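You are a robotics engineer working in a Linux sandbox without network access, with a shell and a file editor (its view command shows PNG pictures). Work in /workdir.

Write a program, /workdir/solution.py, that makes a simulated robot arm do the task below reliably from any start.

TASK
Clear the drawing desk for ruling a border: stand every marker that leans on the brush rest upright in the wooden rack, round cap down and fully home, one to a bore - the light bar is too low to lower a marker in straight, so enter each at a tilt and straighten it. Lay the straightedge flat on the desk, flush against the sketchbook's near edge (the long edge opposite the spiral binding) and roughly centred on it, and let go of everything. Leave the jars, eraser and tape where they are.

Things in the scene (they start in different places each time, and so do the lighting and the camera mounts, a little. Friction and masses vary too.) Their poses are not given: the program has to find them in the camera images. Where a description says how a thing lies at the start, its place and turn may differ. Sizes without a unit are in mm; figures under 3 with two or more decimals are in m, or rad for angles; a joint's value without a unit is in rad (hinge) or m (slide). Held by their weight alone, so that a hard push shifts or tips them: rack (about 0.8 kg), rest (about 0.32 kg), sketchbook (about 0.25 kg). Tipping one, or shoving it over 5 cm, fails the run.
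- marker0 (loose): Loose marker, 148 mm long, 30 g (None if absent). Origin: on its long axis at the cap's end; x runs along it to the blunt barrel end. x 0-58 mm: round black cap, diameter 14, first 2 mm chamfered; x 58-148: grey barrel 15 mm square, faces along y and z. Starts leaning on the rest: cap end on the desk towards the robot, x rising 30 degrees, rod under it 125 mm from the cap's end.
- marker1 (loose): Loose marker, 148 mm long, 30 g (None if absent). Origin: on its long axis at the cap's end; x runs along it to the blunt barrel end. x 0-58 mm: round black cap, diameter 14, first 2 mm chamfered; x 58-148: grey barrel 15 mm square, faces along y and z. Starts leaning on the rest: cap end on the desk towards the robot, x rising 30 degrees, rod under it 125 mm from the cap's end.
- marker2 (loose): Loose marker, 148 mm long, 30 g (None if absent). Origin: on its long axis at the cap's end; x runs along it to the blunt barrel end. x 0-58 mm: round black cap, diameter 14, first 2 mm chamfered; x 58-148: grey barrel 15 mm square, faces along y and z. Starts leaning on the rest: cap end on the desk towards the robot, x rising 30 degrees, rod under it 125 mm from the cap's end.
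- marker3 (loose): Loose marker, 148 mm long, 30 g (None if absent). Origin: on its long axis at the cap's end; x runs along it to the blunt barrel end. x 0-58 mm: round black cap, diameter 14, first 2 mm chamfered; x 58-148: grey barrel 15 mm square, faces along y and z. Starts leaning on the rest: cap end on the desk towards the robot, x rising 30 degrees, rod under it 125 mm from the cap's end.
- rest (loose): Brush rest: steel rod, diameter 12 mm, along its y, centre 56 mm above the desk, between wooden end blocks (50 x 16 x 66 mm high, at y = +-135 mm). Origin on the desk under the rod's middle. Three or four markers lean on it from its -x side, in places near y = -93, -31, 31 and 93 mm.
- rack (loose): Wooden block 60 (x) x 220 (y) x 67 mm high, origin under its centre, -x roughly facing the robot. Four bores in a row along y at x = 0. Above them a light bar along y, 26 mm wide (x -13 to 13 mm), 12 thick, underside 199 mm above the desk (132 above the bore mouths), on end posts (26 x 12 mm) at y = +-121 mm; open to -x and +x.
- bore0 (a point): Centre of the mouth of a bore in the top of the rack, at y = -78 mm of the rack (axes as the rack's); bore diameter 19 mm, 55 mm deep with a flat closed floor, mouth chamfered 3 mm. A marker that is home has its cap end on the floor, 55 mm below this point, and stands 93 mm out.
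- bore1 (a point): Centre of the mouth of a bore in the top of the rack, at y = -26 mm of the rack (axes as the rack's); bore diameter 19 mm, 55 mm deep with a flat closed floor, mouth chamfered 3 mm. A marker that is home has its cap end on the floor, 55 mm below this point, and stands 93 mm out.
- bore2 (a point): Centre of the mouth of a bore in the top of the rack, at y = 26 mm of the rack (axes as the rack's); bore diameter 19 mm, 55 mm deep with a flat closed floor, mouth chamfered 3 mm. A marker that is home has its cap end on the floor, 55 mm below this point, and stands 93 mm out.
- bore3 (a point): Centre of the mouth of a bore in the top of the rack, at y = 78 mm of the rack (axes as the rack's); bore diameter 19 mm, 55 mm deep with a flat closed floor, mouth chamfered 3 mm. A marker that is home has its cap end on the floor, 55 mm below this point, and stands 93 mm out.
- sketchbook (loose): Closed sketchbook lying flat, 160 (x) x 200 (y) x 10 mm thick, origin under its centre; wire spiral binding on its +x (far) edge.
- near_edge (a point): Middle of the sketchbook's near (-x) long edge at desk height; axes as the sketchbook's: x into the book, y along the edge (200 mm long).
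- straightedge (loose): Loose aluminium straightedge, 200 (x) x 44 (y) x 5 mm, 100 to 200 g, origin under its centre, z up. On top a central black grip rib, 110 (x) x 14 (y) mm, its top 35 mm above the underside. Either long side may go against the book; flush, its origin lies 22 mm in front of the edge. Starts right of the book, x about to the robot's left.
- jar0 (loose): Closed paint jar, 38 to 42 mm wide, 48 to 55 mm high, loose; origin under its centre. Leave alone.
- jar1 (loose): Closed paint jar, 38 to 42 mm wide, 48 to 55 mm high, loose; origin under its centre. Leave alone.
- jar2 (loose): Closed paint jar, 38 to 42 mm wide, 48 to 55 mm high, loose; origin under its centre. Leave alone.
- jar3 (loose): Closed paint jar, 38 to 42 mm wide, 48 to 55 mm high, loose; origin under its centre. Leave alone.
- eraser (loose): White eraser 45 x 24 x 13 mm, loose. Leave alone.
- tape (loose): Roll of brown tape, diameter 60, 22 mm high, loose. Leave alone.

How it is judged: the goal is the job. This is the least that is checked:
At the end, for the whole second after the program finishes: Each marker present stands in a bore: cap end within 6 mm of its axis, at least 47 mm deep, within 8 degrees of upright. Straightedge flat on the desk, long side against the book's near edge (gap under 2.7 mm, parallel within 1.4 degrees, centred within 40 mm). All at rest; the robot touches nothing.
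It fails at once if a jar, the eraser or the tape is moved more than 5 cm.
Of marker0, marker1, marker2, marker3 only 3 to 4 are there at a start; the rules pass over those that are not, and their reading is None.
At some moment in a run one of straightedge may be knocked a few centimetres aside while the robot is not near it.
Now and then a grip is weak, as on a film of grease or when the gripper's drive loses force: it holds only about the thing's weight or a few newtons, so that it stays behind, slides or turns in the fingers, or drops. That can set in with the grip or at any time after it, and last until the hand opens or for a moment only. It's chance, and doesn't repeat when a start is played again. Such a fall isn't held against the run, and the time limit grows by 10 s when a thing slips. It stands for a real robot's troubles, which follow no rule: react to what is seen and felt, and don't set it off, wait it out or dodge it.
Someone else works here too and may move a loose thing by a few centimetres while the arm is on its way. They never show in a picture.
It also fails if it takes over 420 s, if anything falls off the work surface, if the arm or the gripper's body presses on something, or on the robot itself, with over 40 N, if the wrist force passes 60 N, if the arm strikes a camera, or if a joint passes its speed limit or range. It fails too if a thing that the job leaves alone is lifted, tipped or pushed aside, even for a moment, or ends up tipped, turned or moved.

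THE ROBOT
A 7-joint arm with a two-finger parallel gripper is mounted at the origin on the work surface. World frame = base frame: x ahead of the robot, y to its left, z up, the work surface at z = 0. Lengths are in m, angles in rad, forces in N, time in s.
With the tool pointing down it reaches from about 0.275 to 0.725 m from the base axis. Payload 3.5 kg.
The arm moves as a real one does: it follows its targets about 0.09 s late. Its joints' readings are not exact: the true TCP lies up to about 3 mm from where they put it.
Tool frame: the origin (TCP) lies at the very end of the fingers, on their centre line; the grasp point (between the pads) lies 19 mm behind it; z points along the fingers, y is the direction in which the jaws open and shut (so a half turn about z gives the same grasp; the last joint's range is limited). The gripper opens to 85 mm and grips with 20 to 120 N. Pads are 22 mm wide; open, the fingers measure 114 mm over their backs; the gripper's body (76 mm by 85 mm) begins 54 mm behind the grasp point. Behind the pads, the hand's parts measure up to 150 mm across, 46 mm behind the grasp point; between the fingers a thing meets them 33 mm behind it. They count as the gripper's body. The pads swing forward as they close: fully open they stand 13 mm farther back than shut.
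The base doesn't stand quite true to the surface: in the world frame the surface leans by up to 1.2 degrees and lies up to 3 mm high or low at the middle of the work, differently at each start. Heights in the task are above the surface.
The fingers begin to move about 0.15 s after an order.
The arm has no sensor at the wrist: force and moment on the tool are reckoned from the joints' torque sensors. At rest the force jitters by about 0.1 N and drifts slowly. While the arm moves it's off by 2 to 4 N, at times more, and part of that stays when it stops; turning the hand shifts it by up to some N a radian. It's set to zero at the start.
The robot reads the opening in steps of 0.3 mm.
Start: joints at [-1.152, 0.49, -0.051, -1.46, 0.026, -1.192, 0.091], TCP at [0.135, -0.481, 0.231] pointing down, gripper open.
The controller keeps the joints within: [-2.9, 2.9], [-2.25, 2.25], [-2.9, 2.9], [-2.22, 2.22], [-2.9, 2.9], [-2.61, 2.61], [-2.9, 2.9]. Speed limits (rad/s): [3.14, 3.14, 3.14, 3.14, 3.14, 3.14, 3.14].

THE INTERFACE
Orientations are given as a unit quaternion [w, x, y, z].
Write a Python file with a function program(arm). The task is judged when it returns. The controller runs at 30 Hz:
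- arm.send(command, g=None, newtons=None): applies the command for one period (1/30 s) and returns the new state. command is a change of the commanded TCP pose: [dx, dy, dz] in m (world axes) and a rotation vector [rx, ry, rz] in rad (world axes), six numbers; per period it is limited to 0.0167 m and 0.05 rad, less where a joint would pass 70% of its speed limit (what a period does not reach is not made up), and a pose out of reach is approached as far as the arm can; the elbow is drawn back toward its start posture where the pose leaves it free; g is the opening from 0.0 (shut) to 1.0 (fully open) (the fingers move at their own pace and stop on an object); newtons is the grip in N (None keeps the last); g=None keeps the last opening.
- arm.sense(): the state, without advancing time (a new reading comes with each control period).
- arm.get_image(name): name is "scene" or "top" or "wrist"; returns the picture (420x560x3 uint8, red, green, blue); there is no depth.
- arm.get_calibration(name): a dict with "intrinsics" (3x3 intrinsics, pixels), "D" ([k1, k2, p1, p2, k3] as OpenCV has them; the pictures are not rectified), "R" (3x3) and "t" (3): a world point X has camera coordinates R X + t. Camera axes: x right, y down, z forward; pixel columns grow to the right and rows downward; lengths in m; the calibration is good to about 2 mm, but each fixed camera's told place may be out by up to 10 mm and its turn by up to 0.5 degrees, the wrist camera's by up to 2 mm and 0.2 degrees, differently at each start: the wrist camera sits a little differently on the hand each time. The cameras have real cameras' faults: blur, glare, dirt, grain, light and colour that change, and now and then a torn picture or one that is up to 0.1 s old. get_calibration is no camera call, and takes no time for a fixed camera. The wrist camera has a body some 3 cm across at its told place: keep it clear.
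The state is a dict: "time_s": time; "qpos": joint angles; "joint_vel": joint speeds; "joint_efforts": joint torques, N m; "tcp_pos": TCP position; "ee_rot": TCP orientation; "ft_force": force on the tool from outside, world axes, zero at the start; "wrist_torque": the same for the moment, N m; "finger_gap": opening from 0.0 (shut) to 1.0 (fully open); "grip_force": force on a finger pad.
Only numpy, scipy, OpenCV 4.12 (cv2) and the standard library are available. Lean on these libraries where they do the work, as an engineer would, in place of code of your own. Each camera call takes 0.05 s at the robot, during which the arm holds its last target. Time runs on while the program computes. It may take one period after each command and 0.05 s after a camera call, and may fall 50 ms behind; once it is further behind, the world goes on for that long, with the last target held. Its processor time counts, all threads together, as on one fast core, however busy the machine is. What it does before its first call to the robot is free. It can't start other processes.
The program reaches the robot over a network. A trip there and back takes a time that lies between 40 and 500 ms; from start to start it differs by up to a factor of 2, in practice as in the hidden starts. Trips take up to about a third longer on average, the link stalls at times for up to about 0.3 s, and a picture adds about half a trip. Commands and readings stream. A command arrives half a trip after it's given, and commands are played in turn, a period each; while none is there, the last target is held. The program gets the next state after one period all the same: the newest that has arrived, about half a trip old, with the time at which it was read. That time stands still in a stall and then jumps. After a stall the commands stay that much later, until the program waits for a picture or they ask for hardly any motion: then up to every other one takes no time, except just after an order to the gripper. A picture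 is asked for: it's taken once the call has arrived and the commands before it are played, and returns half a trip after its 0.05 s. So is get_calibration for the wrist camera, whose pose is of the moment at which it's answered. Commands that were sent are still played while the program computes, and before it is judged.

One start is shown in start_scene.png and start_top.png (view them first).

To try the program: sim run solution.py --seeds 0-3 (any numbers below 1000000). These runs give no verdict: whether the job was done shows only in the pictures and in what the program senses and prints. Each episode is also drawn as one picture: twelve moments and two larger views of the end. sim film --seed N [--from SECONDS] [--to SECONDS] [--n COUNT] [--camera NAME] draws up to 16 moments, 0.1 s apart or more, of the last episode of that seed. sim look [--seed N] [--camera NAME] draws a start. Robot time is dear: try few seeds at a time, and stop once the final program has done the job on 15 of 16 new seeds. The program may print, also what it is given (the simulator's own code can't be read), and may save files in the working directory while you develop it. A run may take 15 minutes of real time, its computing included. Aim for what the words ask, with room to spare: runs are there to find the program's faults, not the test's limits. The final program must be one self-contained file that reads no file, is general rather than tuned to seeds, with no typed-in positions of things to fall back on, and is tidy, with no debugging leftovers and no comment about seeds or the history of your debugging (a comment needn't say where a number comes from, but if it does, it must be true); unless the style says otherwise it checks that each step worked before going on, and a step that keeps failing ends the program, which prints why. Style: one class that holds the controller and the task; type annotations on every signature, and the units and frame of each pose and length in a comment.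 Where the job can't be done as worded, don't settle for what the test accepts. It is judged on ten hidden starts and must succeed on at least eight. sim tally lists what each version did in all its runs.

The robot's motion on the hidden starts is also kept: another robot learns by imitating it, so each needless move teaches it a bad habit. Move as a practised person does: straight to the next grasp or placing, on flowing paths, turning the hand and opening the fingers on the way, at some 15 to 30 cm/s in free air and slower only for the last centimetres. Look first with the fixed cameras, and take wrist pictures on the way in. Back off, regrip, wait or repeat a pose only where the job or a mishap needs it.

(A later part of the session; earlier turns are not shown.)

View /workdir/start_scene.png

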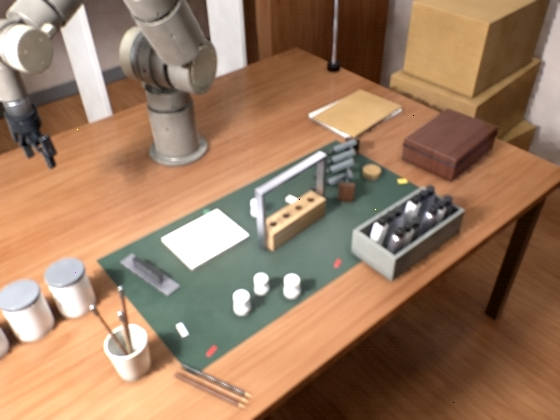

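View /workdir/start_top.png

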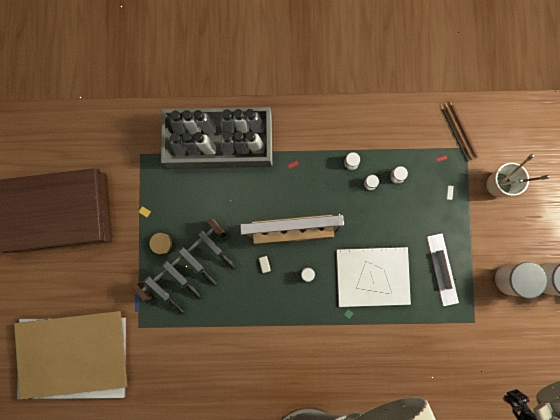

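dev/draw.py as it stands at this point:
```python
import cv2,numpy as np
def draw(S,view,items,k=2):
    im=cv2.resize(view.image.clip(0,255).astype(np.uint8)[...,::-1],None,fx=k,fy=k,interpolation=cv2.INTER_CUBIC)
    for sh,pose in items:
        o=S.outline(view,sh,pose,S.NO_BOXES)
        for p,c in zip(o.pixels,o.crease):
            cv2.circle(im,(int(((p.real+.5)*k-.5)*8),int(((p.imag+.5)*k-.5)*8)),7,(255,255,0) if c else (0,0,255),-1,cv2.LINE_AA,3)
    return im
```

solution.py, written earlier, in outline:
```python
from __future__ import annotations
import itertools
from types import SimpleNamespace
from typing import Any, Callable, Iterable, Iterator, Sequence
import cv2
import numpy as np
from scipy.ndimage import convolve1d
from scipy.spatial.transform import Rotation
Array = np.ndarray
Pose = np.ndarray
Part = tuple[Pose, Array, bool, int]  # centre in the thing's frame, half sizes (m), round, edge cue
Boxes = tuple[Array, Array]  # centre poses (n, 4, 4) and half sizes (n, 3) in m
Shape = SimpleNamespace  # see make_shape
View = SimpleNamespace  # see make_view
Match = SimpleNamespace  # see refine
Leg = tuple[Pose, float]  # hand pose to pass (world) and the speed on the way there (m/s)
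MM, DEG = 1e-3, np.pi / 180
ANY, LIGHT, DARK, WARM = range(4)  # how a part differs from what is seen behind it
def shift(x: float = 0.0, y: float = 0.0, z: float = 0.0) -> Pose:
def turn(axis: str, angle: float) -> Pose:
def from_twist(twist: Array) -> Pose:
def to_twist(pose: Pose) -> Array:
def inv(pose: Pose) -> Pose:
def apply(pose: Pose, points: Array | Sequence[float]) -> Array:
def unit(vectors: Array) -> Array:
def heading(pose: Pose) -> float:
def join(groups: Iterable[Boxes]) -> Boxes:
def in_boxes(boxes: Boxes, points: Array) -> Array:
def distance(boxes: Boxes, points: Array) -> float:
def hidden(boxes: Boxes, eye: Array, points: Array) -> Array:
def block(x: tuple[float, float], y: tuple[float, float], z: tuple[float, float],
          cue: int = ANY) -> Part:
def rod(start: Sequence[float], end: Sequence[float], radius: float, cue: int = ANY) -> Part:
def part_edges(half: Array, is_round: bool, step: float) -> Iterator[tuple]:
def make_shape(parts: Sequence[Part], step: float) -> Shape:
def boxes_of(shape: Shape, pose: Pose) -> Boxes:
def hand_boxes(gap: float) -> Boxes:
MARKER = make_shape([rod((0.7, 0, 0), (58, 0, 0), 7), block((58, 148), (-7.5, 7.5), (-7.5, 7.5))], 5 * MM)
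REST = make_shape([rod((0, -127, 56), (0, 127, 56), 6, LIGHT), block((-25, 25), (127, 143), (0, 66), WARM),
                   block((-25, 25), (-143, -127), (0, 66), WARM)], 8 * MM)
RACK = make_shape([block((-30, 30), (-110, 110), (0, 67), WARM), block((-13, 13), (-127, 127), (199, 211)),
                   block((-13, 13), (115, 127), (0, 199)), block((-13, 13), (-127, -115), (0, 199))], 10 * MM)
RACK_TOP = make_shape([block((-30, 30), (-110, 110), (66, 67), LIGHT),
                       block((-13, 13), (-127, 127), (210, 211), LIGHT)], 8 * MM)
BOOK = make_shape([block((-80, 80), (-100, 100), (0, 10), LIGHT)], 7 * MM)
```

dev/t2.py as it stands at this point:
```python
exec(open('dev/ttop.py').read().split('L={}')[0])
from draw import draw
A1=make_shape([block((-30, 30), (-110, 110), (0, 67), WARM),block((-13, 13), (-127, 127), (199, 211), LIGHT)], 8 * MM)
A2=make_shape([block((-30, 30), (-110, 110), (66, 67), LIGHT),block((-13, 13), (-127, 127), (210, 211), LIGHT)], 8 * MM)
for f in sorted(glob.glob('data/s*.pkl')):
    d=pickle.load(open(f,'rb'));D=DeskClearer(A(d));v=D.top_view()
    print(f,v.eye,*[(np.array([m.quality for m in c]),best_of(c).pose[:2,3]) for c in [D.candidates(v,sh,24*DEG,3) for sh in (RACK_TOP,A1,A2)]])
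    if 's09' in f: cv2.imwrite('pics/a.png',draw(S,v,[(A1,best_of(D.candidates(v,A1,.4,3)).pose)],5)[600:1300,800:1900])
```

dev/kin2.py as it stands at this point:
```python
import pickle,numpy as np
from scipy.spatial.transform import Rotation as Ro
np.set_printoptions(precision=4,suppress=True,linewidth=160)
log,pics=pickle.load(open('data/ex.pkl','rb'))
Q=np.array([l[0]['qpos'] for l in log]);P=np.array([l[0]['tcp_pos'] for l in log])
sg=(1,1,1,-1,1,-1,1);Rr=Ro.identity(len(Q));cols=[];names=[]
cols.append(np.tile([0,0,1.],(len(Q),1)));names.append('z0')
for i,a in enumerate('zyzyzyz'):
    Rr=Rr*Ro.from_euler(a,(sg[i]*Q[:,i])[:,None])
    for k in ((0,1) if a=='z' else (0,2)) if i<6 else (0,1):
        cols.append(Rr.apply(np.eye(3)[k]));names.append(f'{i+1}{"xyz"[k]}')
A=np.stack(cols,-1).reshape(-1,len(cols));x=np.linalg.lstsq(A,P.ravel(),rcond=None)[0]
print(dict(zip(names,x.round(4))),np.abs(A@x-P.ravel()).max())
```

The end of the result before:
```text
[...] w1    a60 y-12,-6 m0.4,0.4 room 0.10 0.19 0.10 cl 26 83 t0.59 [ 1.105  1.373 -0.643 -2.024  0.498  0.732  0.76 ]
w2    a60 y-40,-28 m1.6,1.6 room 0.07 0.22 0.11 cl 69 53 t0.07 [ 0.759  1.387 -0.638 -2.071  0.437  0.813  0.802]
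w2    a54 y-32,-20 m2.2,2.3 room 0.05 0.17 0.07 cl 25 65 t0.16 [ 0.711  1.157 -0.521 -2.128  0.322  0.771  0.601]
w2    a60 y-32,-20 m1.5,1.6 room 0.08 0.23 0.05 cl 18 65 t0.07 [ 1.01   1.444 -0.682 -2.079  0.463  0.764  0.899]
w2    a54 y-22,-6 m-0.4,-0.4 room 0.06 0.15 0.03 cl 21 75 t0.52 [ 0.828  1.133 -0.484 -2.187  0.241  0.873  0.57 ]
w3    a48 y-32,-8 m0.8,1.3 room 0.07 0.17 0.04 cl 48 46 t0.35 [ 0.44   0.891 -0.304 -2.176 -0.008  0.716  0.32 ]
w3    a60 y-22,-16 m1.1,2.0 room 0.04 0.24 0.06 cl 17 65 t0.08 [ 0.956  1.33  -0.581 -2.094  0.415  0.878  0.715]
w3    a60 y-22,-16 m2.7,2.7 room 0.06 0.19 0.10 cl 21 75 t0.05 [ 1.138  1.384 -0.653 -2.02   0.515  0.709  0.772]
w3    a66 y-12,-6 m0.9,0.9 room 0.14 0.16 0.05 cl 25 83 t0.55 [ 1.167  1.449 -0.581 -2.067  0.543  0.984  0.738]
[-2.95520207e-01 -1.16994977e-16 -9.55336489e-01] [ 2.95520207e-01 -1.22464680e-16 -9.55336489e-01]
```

```bash
cd /workdir; mkdir -p runs; cat > dev/hook.py <<'E'

# ---- development wrapper
import pickle, os, time as _time
np.set_printoptions(precision=3,suppress=True,linewidth=200)
_L={'n':0,'fits':[],'states':[],'dir':None}
_NAMES={id(v):k for k,v in dict(RACK=RACK,REST=REST,BOOK=BOOK,RULE=RULE,LEANING=LEANING,RACK_TOP=RACK_TOP,MARKER=MARKER).items()}
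_mv=make_view
def _flush():
    if _L.get('view'): pickle.dump((_L['view'],_L['fits'],_L['know']),open(f"{_L['dir']}/v{_L['n']:02d}.pkl",'wb'))
    pickle.dump(_L['states'],open(f"{_L['dir']}/states{_L['n']:02d}.pkl",'wb'));_L['states']=[]
def make_view(image,cal,camera,screen):
    _flush();_L['n']+=1;_L['view']=(image,cal,camera,screen);_L['fits']=[]
    _L['know']={k:(v.copy() if hasattr(v,'copy') else v) for k,v in vars(_L['D']).items() if k not in('arm','trail')};_flush();return _mv(image,cal,camera,screen)
_rf=refine
def refine(view,shape,*a,**k):
    m=_rf(view,shape,*a,**k);_L['fits'].append((_NAMES.get(id(shape),None) or vars(shape),m.pose,m.quality,m.share));return m
class Dev(DeskClearer):
    def step(self,pose,gap=None):
        super().step(pose,gap);s=self.state;_L['states'].append((s['time_s'],s['tcp_pos'],s['ft_force'],s['finger_gap'],s['grip_force'],s['qpos'],pose[:3,3].copy()))
    def say(self,*a): print(f"{self.state['time_s']:6.1f} v{_L['n']}",*a)
    def move(self,*a,**k):
        n=len(_L['states']);r=super().move(*a,**k);F=np.array([s[2] for s in _L['states'][n:]])
        if not r or np.ptp(F,axis=0).max()>9:self.say('move',r,'dF',np.ptp(F,axis=0).round(1),'gap',round(self.gap()*1e3,1))
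        return r
    def wrist_view(self,*a,**k):
        t=self.target;v=super().wrist_view(*a,**k);e=motion(t,self.target)
        if np.abs(e[:3]).max()>.002 and _L['n']>2:self.say('resync',e*1e3,self.state['qpos'])
        return v
    def plan_pick(self,*a):
        p=super().plan_pick(*a);self.say('pick a',round(np.arccos(-p.grip[0,2])/DEG),'m',round(p.margin,1),'waiting',len(self.waiting));return p
    def see_held(self,view,grip,*a,**k):
        g=super().see_held(view,grip,*a,**k)
        self.say('held',None if g is None else (to_twist(inv(grip)@g)/np.repeat([MM,DEG],3)).round(1),round(_L['fits'][-1][2],2));return g
    def see_rack(self,*a,**k):
        o=self.rack;r=super().see_rack(*a,**k);self.say('rack',r,(to_twist(inv(o)@self.rack)/np.repeat([MM,DEG],3)).round(1),np.array([f[2] for f in _L['fits'] if f[0]=='RACK']).round(2));return r
#INJECT
def program(arm):
    _L['dir']='/workdir/runs/%d'%int(abs(arm.get_calibration('top')['t'][0])*1e6);os.makedirs(_L['dir'],exist_ok=True)
    for f in os.listdir(_L['dir']):os.remove(_L['dir']+'/'+f)
    print('dir',_L['dir']);D=_L['D']=Dev(arm)
    try:D.run();D.say('DONE')
    except RuntimeError as e:D.say('Stopped',e)
    finally:_flush()
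E
cat > dev/go.sh <<'E'
cd /workdir; cat solution.py dev/hook.py > dev/run.py
[ -n "$2" ] && sed -i "/^#INJECT/r $2" dev/run.py
sim run dev/run.py --seeds $1 > dev/last.log; cat dev/last.log >> dev/all.log; cat dev/last.log
awk '/^seed [0-9]+:/{s=$2} $1=="dir"{sub(":","",s);system("rm -rf runs/s" s "; mv " $2 " runs/s" s)}' dev/last.log
E
cat > dev/show.py <<'E'
import sys,pickle,glob;sys.path.insert(0,'.')
import solution as S
from solution import *
from draw import draw
def load(seed,n):
    (im,cal,cam,scr),fits,know=pickle.load(open(f'runs/s{seed}/v{n:02d}.pkl','rb'));return make_view(im,cal,cam,scr),fits,know
if __name__=='__main__':
    ims=[];k=float(sys.argv[1])
    for a in sys.argv[2:]:
        seed,ns=a.split(':')
        for n in ns.split(','):
            v,fits,_=load(seed,int(n));it=[]
            for name,p,q,sh in fits:
                best=max(f[2] for f in fits if type(f[0])==type(name) and (f[0]==name if isinstance(name,str) else True))
                if q>=best or name=='LEANING' and q>.3:it.append((getattr(S,name) if isinstance(name,str) else SimpleNamespace(**name),p))
            print(seed,n,[(f[0] if isinstance(f[0],str) else 'm',round(f[2],2),round(float(f[3]),1)) for f in fits][:24])
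            im=cv2.resize(draw(S,v,it),None,fx=k/2,fy=k/2,interpolation=cv2.INTER_AREA);cv2.putText(im,f'{seed}:{n}',(5,20),0,.7,(0,255,255),2);ims.append(im)
    c=int(2100//(560*k));ims+=[ims[0]*0]*(-len(ims)%c)
    cv2.imwrite('pics/a.png',np.vstack([np.hstack(ims[i:i+c]) for i in range(0,len(ims),c)]))
E
bash dev/go.sh 1
```

```text
seed 1: stopped at 11.36 s: the program stopped with an error, or used up its computing time (11.36 s, 0.73 s of it while the program computed)
  peaks (forces smoothed over 0.04 s; joint_speed as a share of its limit): {'wrist_N': 6.64, 'joint_speed': 0.66}
  printed:
    Traceback (most recent call last):
    ValueError: not enough values to unpack (expected 2, got 0)
    
    During handling of the above exception, another exception occurred:
    
    Traceback (most recent call last):
      File "/workdir/dev/run.py", line 871, in program
        try:D.run();D.say('DONE')
            ~~~~~^^
      File "/workdir/dev/run.py", line 821, in run
        self.shelve_marker(departure)
        ~~~~~~~~~~~~~~~~~~^^^^^^^^^^^
      File "/workdir/dev/run.py", line 782, in shelve_marker
        print("in bore", (inv(self.rack @ BORES[entry.bore]) @ self.target @ inv(grip))[:3, [0, 3]].T.round(4).ravel())
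                                                                             ~~~^^^^^^
      File "/workdir/dev/run.py", line 66, in inv
        return np.linalg.inv(pose)
               ~~~~~~~~~~~~~^^^^^^
    numpy.linalg.LinAlgError: 0-dimensional array given. Array must be at least two-dimensional
    dir /workdir/runs/40530
       4.3 v2 pick a 60 m 2.7 waiting 4
       8.2 v3 held [-1.4  0.4 -0.5 -0.  -1.6 -0.1] 0.32
       8.2 v3 rack True [  7.3 -16.8   1.3   0.1   0.4   0. ] [0.58 0.22]
      11.3 v4 rack True [ 8.5 -8.9 -2.1 -0.4 -0.2 -0.4] [0.39 0.24]
      11.3 v4 held None 0.26
seed 1 drawn, picture: /workdir/pics/film_22_1.png
1 run
```

```bash
cd /workdir; python3 dev/show.py 1.8 1:1,2,3,4
```

View /workdir/pics/a.png

```text
1 1 [('RACK_TOP', 0.22, 1.0), ('RACK_TOP', 0.32, 1.0), ('RACK_TOP', 0.22, 1.0), ('RACK_TOP', 0.09, 1.0), ('RACK_TOP', 0.87, 1.0), ('RACK_TOP', 0.67, 1.0), ('REST', 0.15, 1.0), ('REST', 0.03, 0.7), ('REST', 0.64, 1.0), ('REST', 0.39, 1.0), ('REST', 0.18, 1.0), ('REST', 0.22, 1.0), ('LEANING', 0.21, 1.0), ('LEANING', -0.03, 1.0), ('LEANING', 0.01, 1.0), ('LEANING', -0.02, 1.0), ('LEANING', -0.05, 1.0), ('LEANING', 0.07, 1.0), ('LEANING', -0.02, 1.0), ('LEANING', -0.06, 1.0), ('LEANING', -0.05, 1.0), ('LEANING', 0.0, 0.0), ('LEANING', 0.62, 1.0), ('LEANING', 0.63, 1.0)]
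1 2 [('REST', 0.59, 0.7), ('REST', 0.39, 0.7), ('LEANING', 0.64, 1.0), ('LEANING', 0.43, 1.0), ('LEANING', 0.55, 1.0), ('LEANING', 0.4, 0.6), ('LEANING', 0.2, 1.0), ('REST', 0.72, 0.5), ('LEANING', 0.64, 1.0), ('LEANING', 0.45, 1.0), ('LEANING', 0.55, 1.0), ('LEANING', 0.4, 0.6), ('LEANING', 0.2, 1.0)]
1 3 [('m', 0.32, 0.7), ('RACK', 0.58, 0.8), ('RACK', 0.22, 0.8)]
1 4 [('RACK', 0.39, 0.2), ('RACK', 0.24, 0.2), ('m', 0.26, 0.6)]
```

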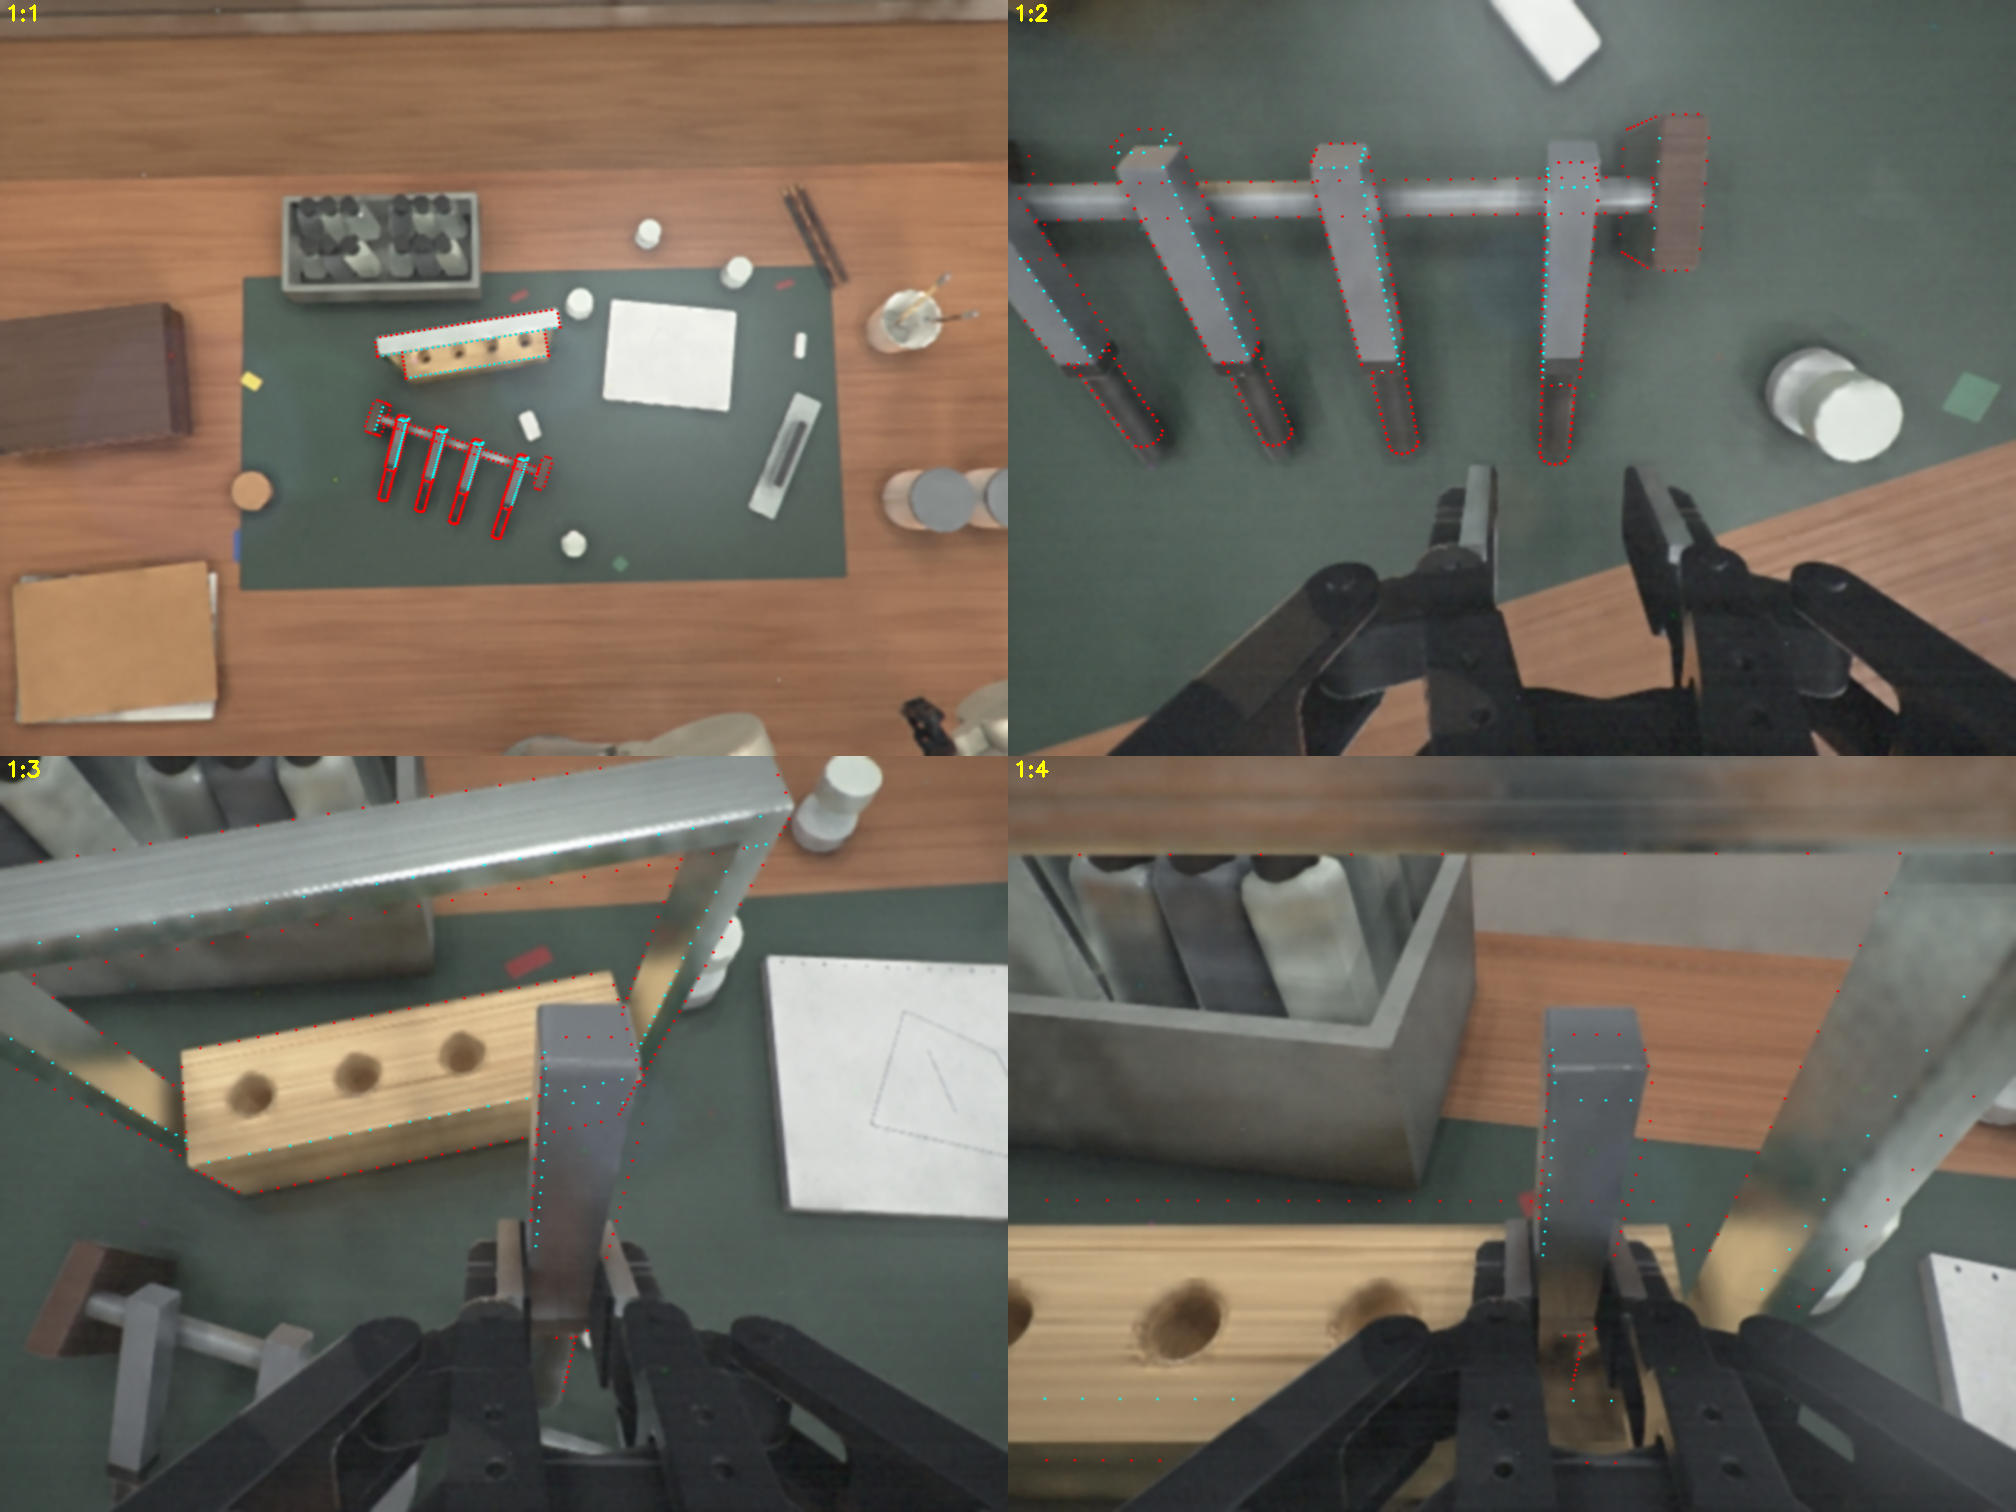

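```bash
cd /workdir; cat > dev/t3.py <<'E'
from show import *
def raw(n):
    (im,cal,cam,scr),f,k=pickle.load(open(f'runs/s1/v{n:02d}.pkl','rb'));v=make_view(im,cal,cam,scr);v.image=cv2.undistort(im,cal['intrinsics'],cal['D']).astype(np.float32);return v,f,k
v2,f2,k2=raw(2);v3,f3,k3=raw(3);v4,f4,k4=raw(4)
rest=[f for f in f2 if f[0]=='REST'][-1][1]
it=[(LEANING,rest@shift(LEAN_PLACE,(inv(rest)@f[1])[1,3])) for f in f2[-5:-1]]
a=draw(S,v2,it,4)[200:1150,200:1650]
b=draw(S,v3,[(RACK,k4['rack'])],3)[:950];c=draw(S,v4,[(RACK,k4['rack'])],2)
W=2100;pad=lambda i:np.pad(i,((0,0),(0,W-i.shape[1]),(0,0)))
d=cv2.resize(v3.image[120:380,270:380,::-1].astype(np.uint8),None,fx=3.65,fy=3.654,interpolation=cv2.INTER_CUBIC)
cv2.imwrite('pics/a.png',np.vstack([pad(np.hstack([a,d[:950]])),pad(b),pad(c)]))
E
python3 dev/t3.py
```

View /workdir/pics/a.png

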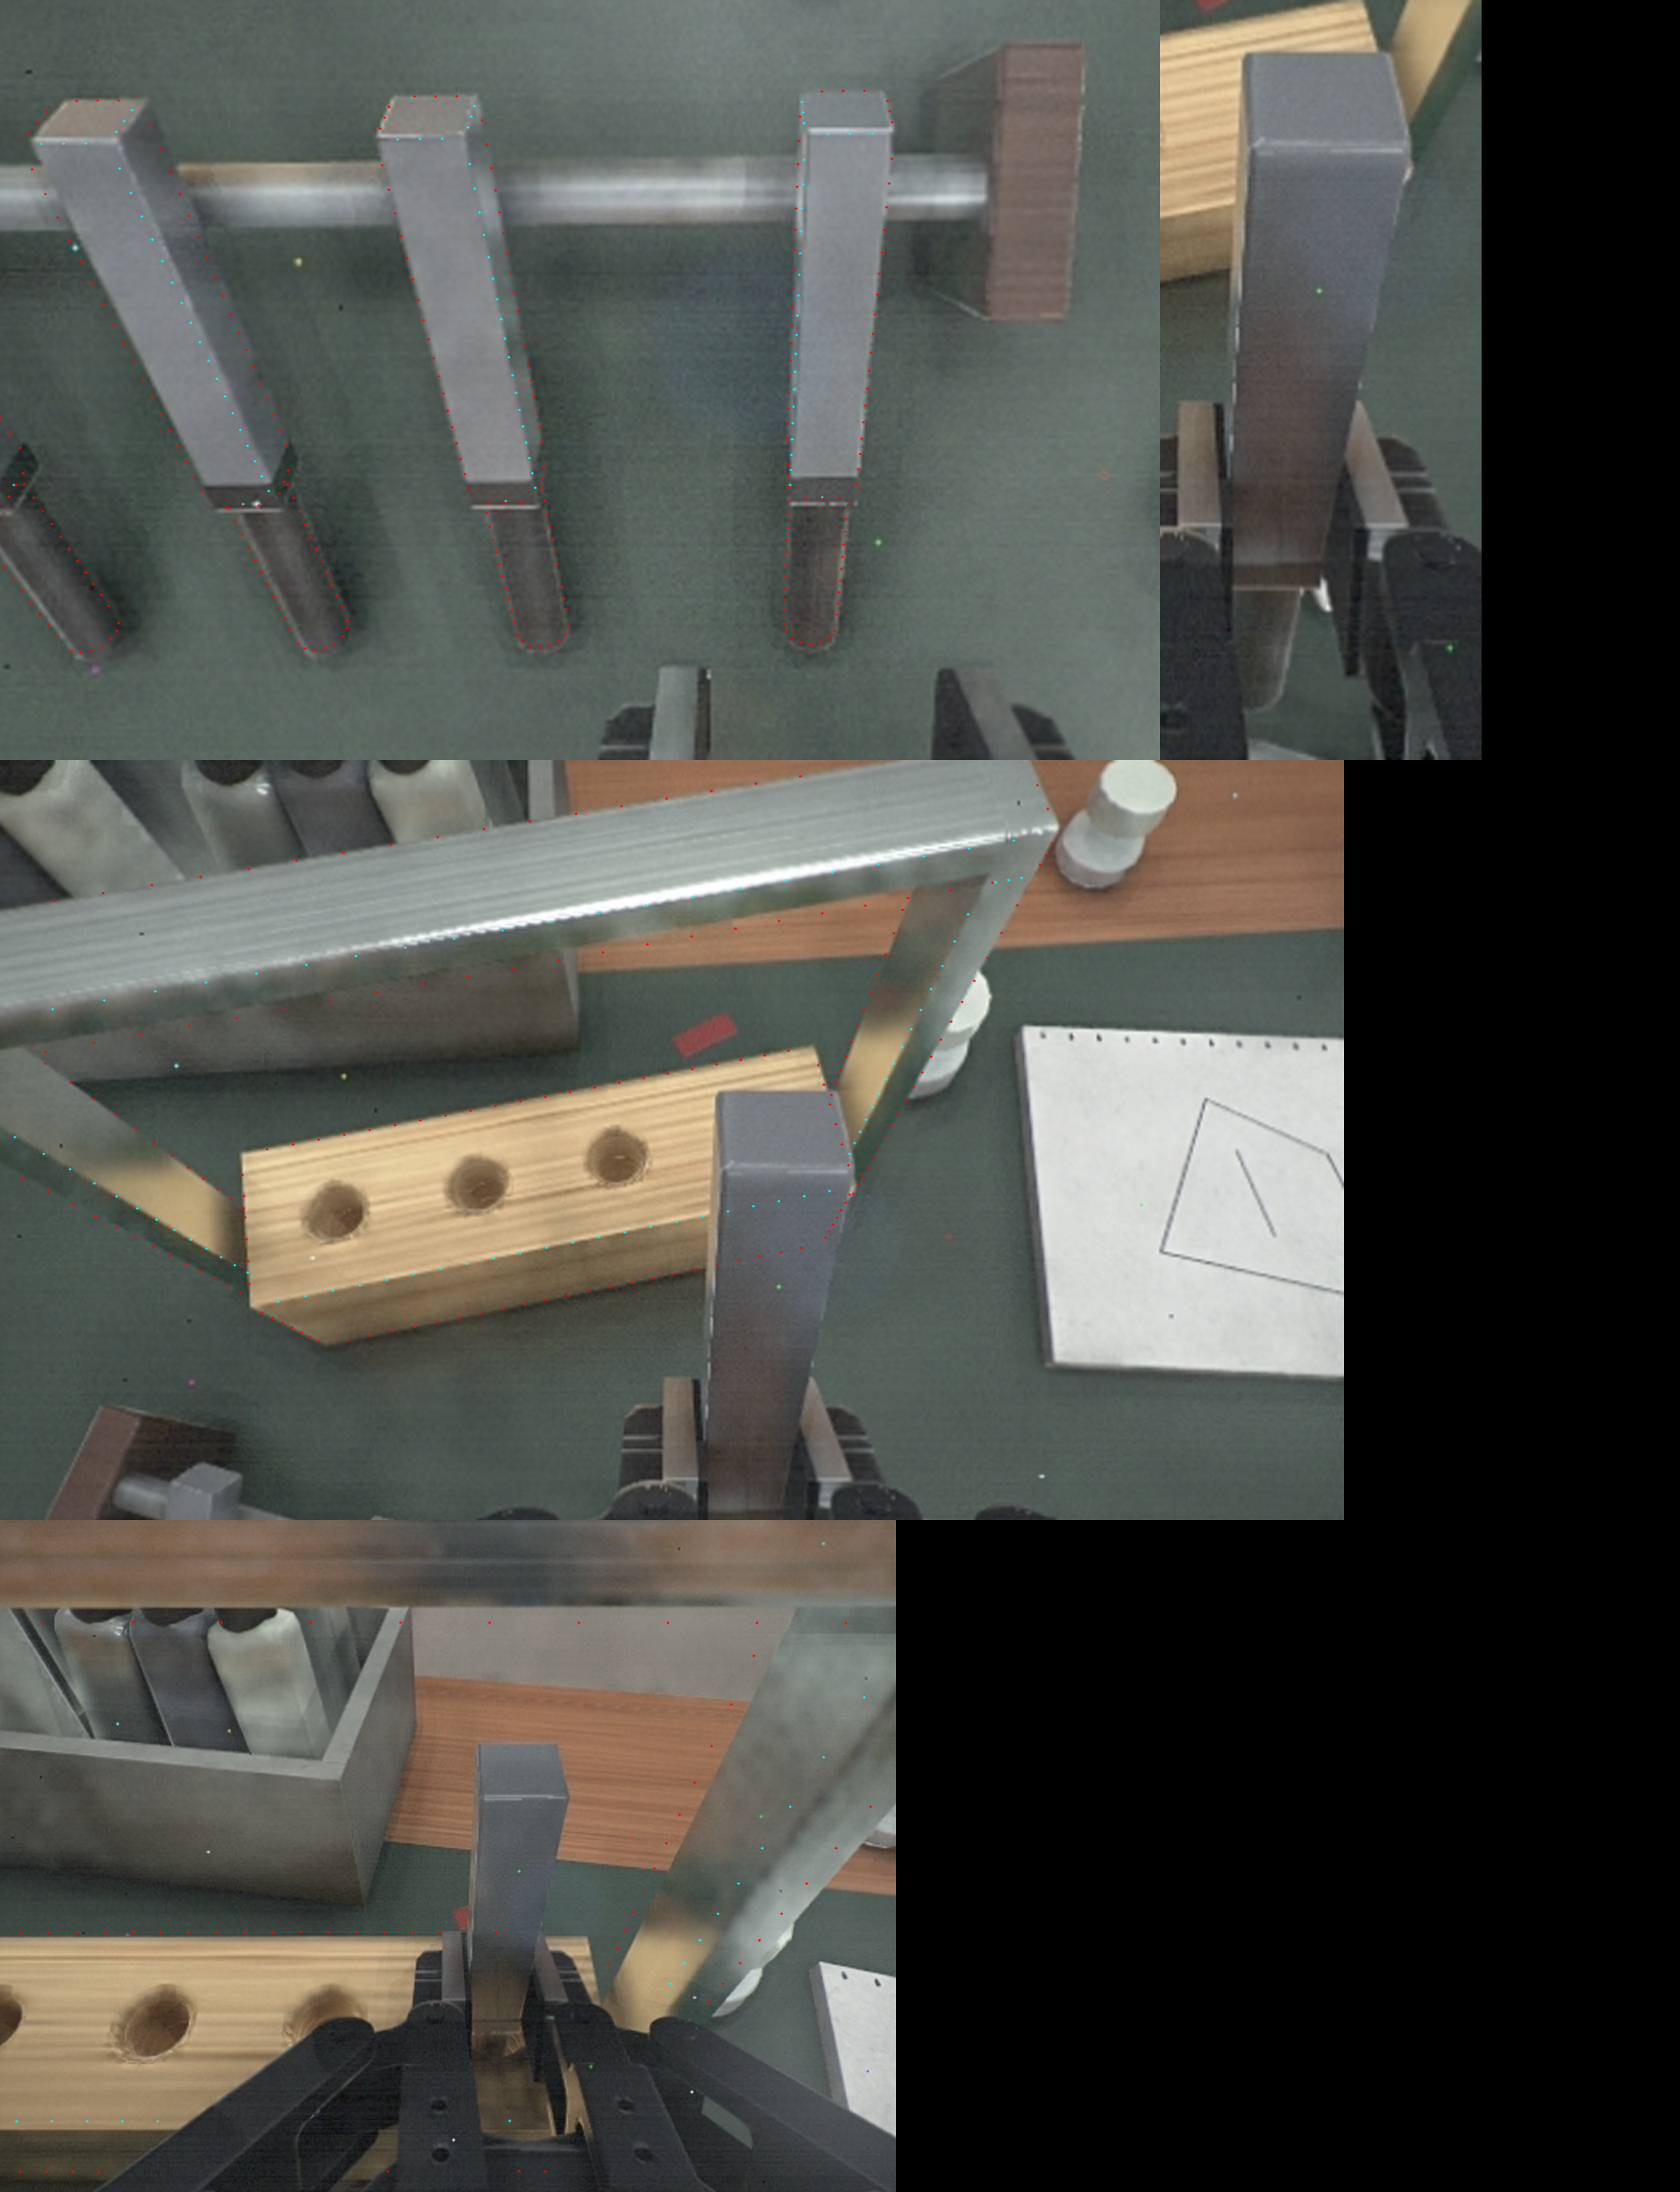

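```bash
cd /workdir; cat > dev/t4.py <<'E'
from show import *
np.set_printoptions(precision=2,suppress=True)
log,pics=pickle.load(open('data/ex.pkl','rb'))
_,_,k4=load(1,4);BL=make_shape([block((-30,30),(-110,110),(0,67),WARM)],.004)
parts=[block((-30, 30), (-110, 110), (0, 67), WARM), block((-13, 13), (-127, 127), (199, 211)),block((-13, 13), (115, 127), (0, 199)), block((-13, 13), (-127, -115), (0, 199))]
RK=make_shape(parts,.003)
vs=[]
for i in (4,8,7):
    t,im,c,s0,s=pics[i];v=make_view(im,c,DeskClearer.camera_pose(c),NO_BOXES);v.raw=cv2.undistort(im,c['intrinsics'],c['D']);vs.append(v)
(im,cal,cam,scr),f,k=pickle.load(open(f'runs/s1/v03.pkl','rb'));v=make_view(im,cal,cam,scr);v.raw=cv2.undistort(im,cal['intrinsics'],cal['D']);vs.append(v)
ims=[]
for v in vs:
    m=refine(v,BL,k4['rack'],(10,10,10,2,2,5),reaches=(8,6,4,3,2,2));print(to_twist(m.pose)/np.repeat([MM,DEG],3),m.quality)
    v.image=v.raw;ims.append(draw(S,v,[(RK,m.pose)],3)[:900,300:1680] if v is not vs[3] else draw(S,v,[(RK,m.pose)],3)[:900,:1380])
cv2.imwrite('pics/a.png',np.vstack([np.hstack(ims[:2]),np.hstack(ims[2:])]))
E
python3 dev/t4.py
```

View /workdir/pics/a.png

```text
[697.28  96.09   2.51  -0.23   0.1    7.58] 0.8294927948917052
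[695.52  98.64   1.27  -0.33   0.62   7.79] 0.8845093146037304
[695.48  96.37   1.15   0.19   0.77   8.04] 0.4959884115015484
[697.8   98.78   2.28   0.18   0.29   7.97] 0.7643216767532294
```

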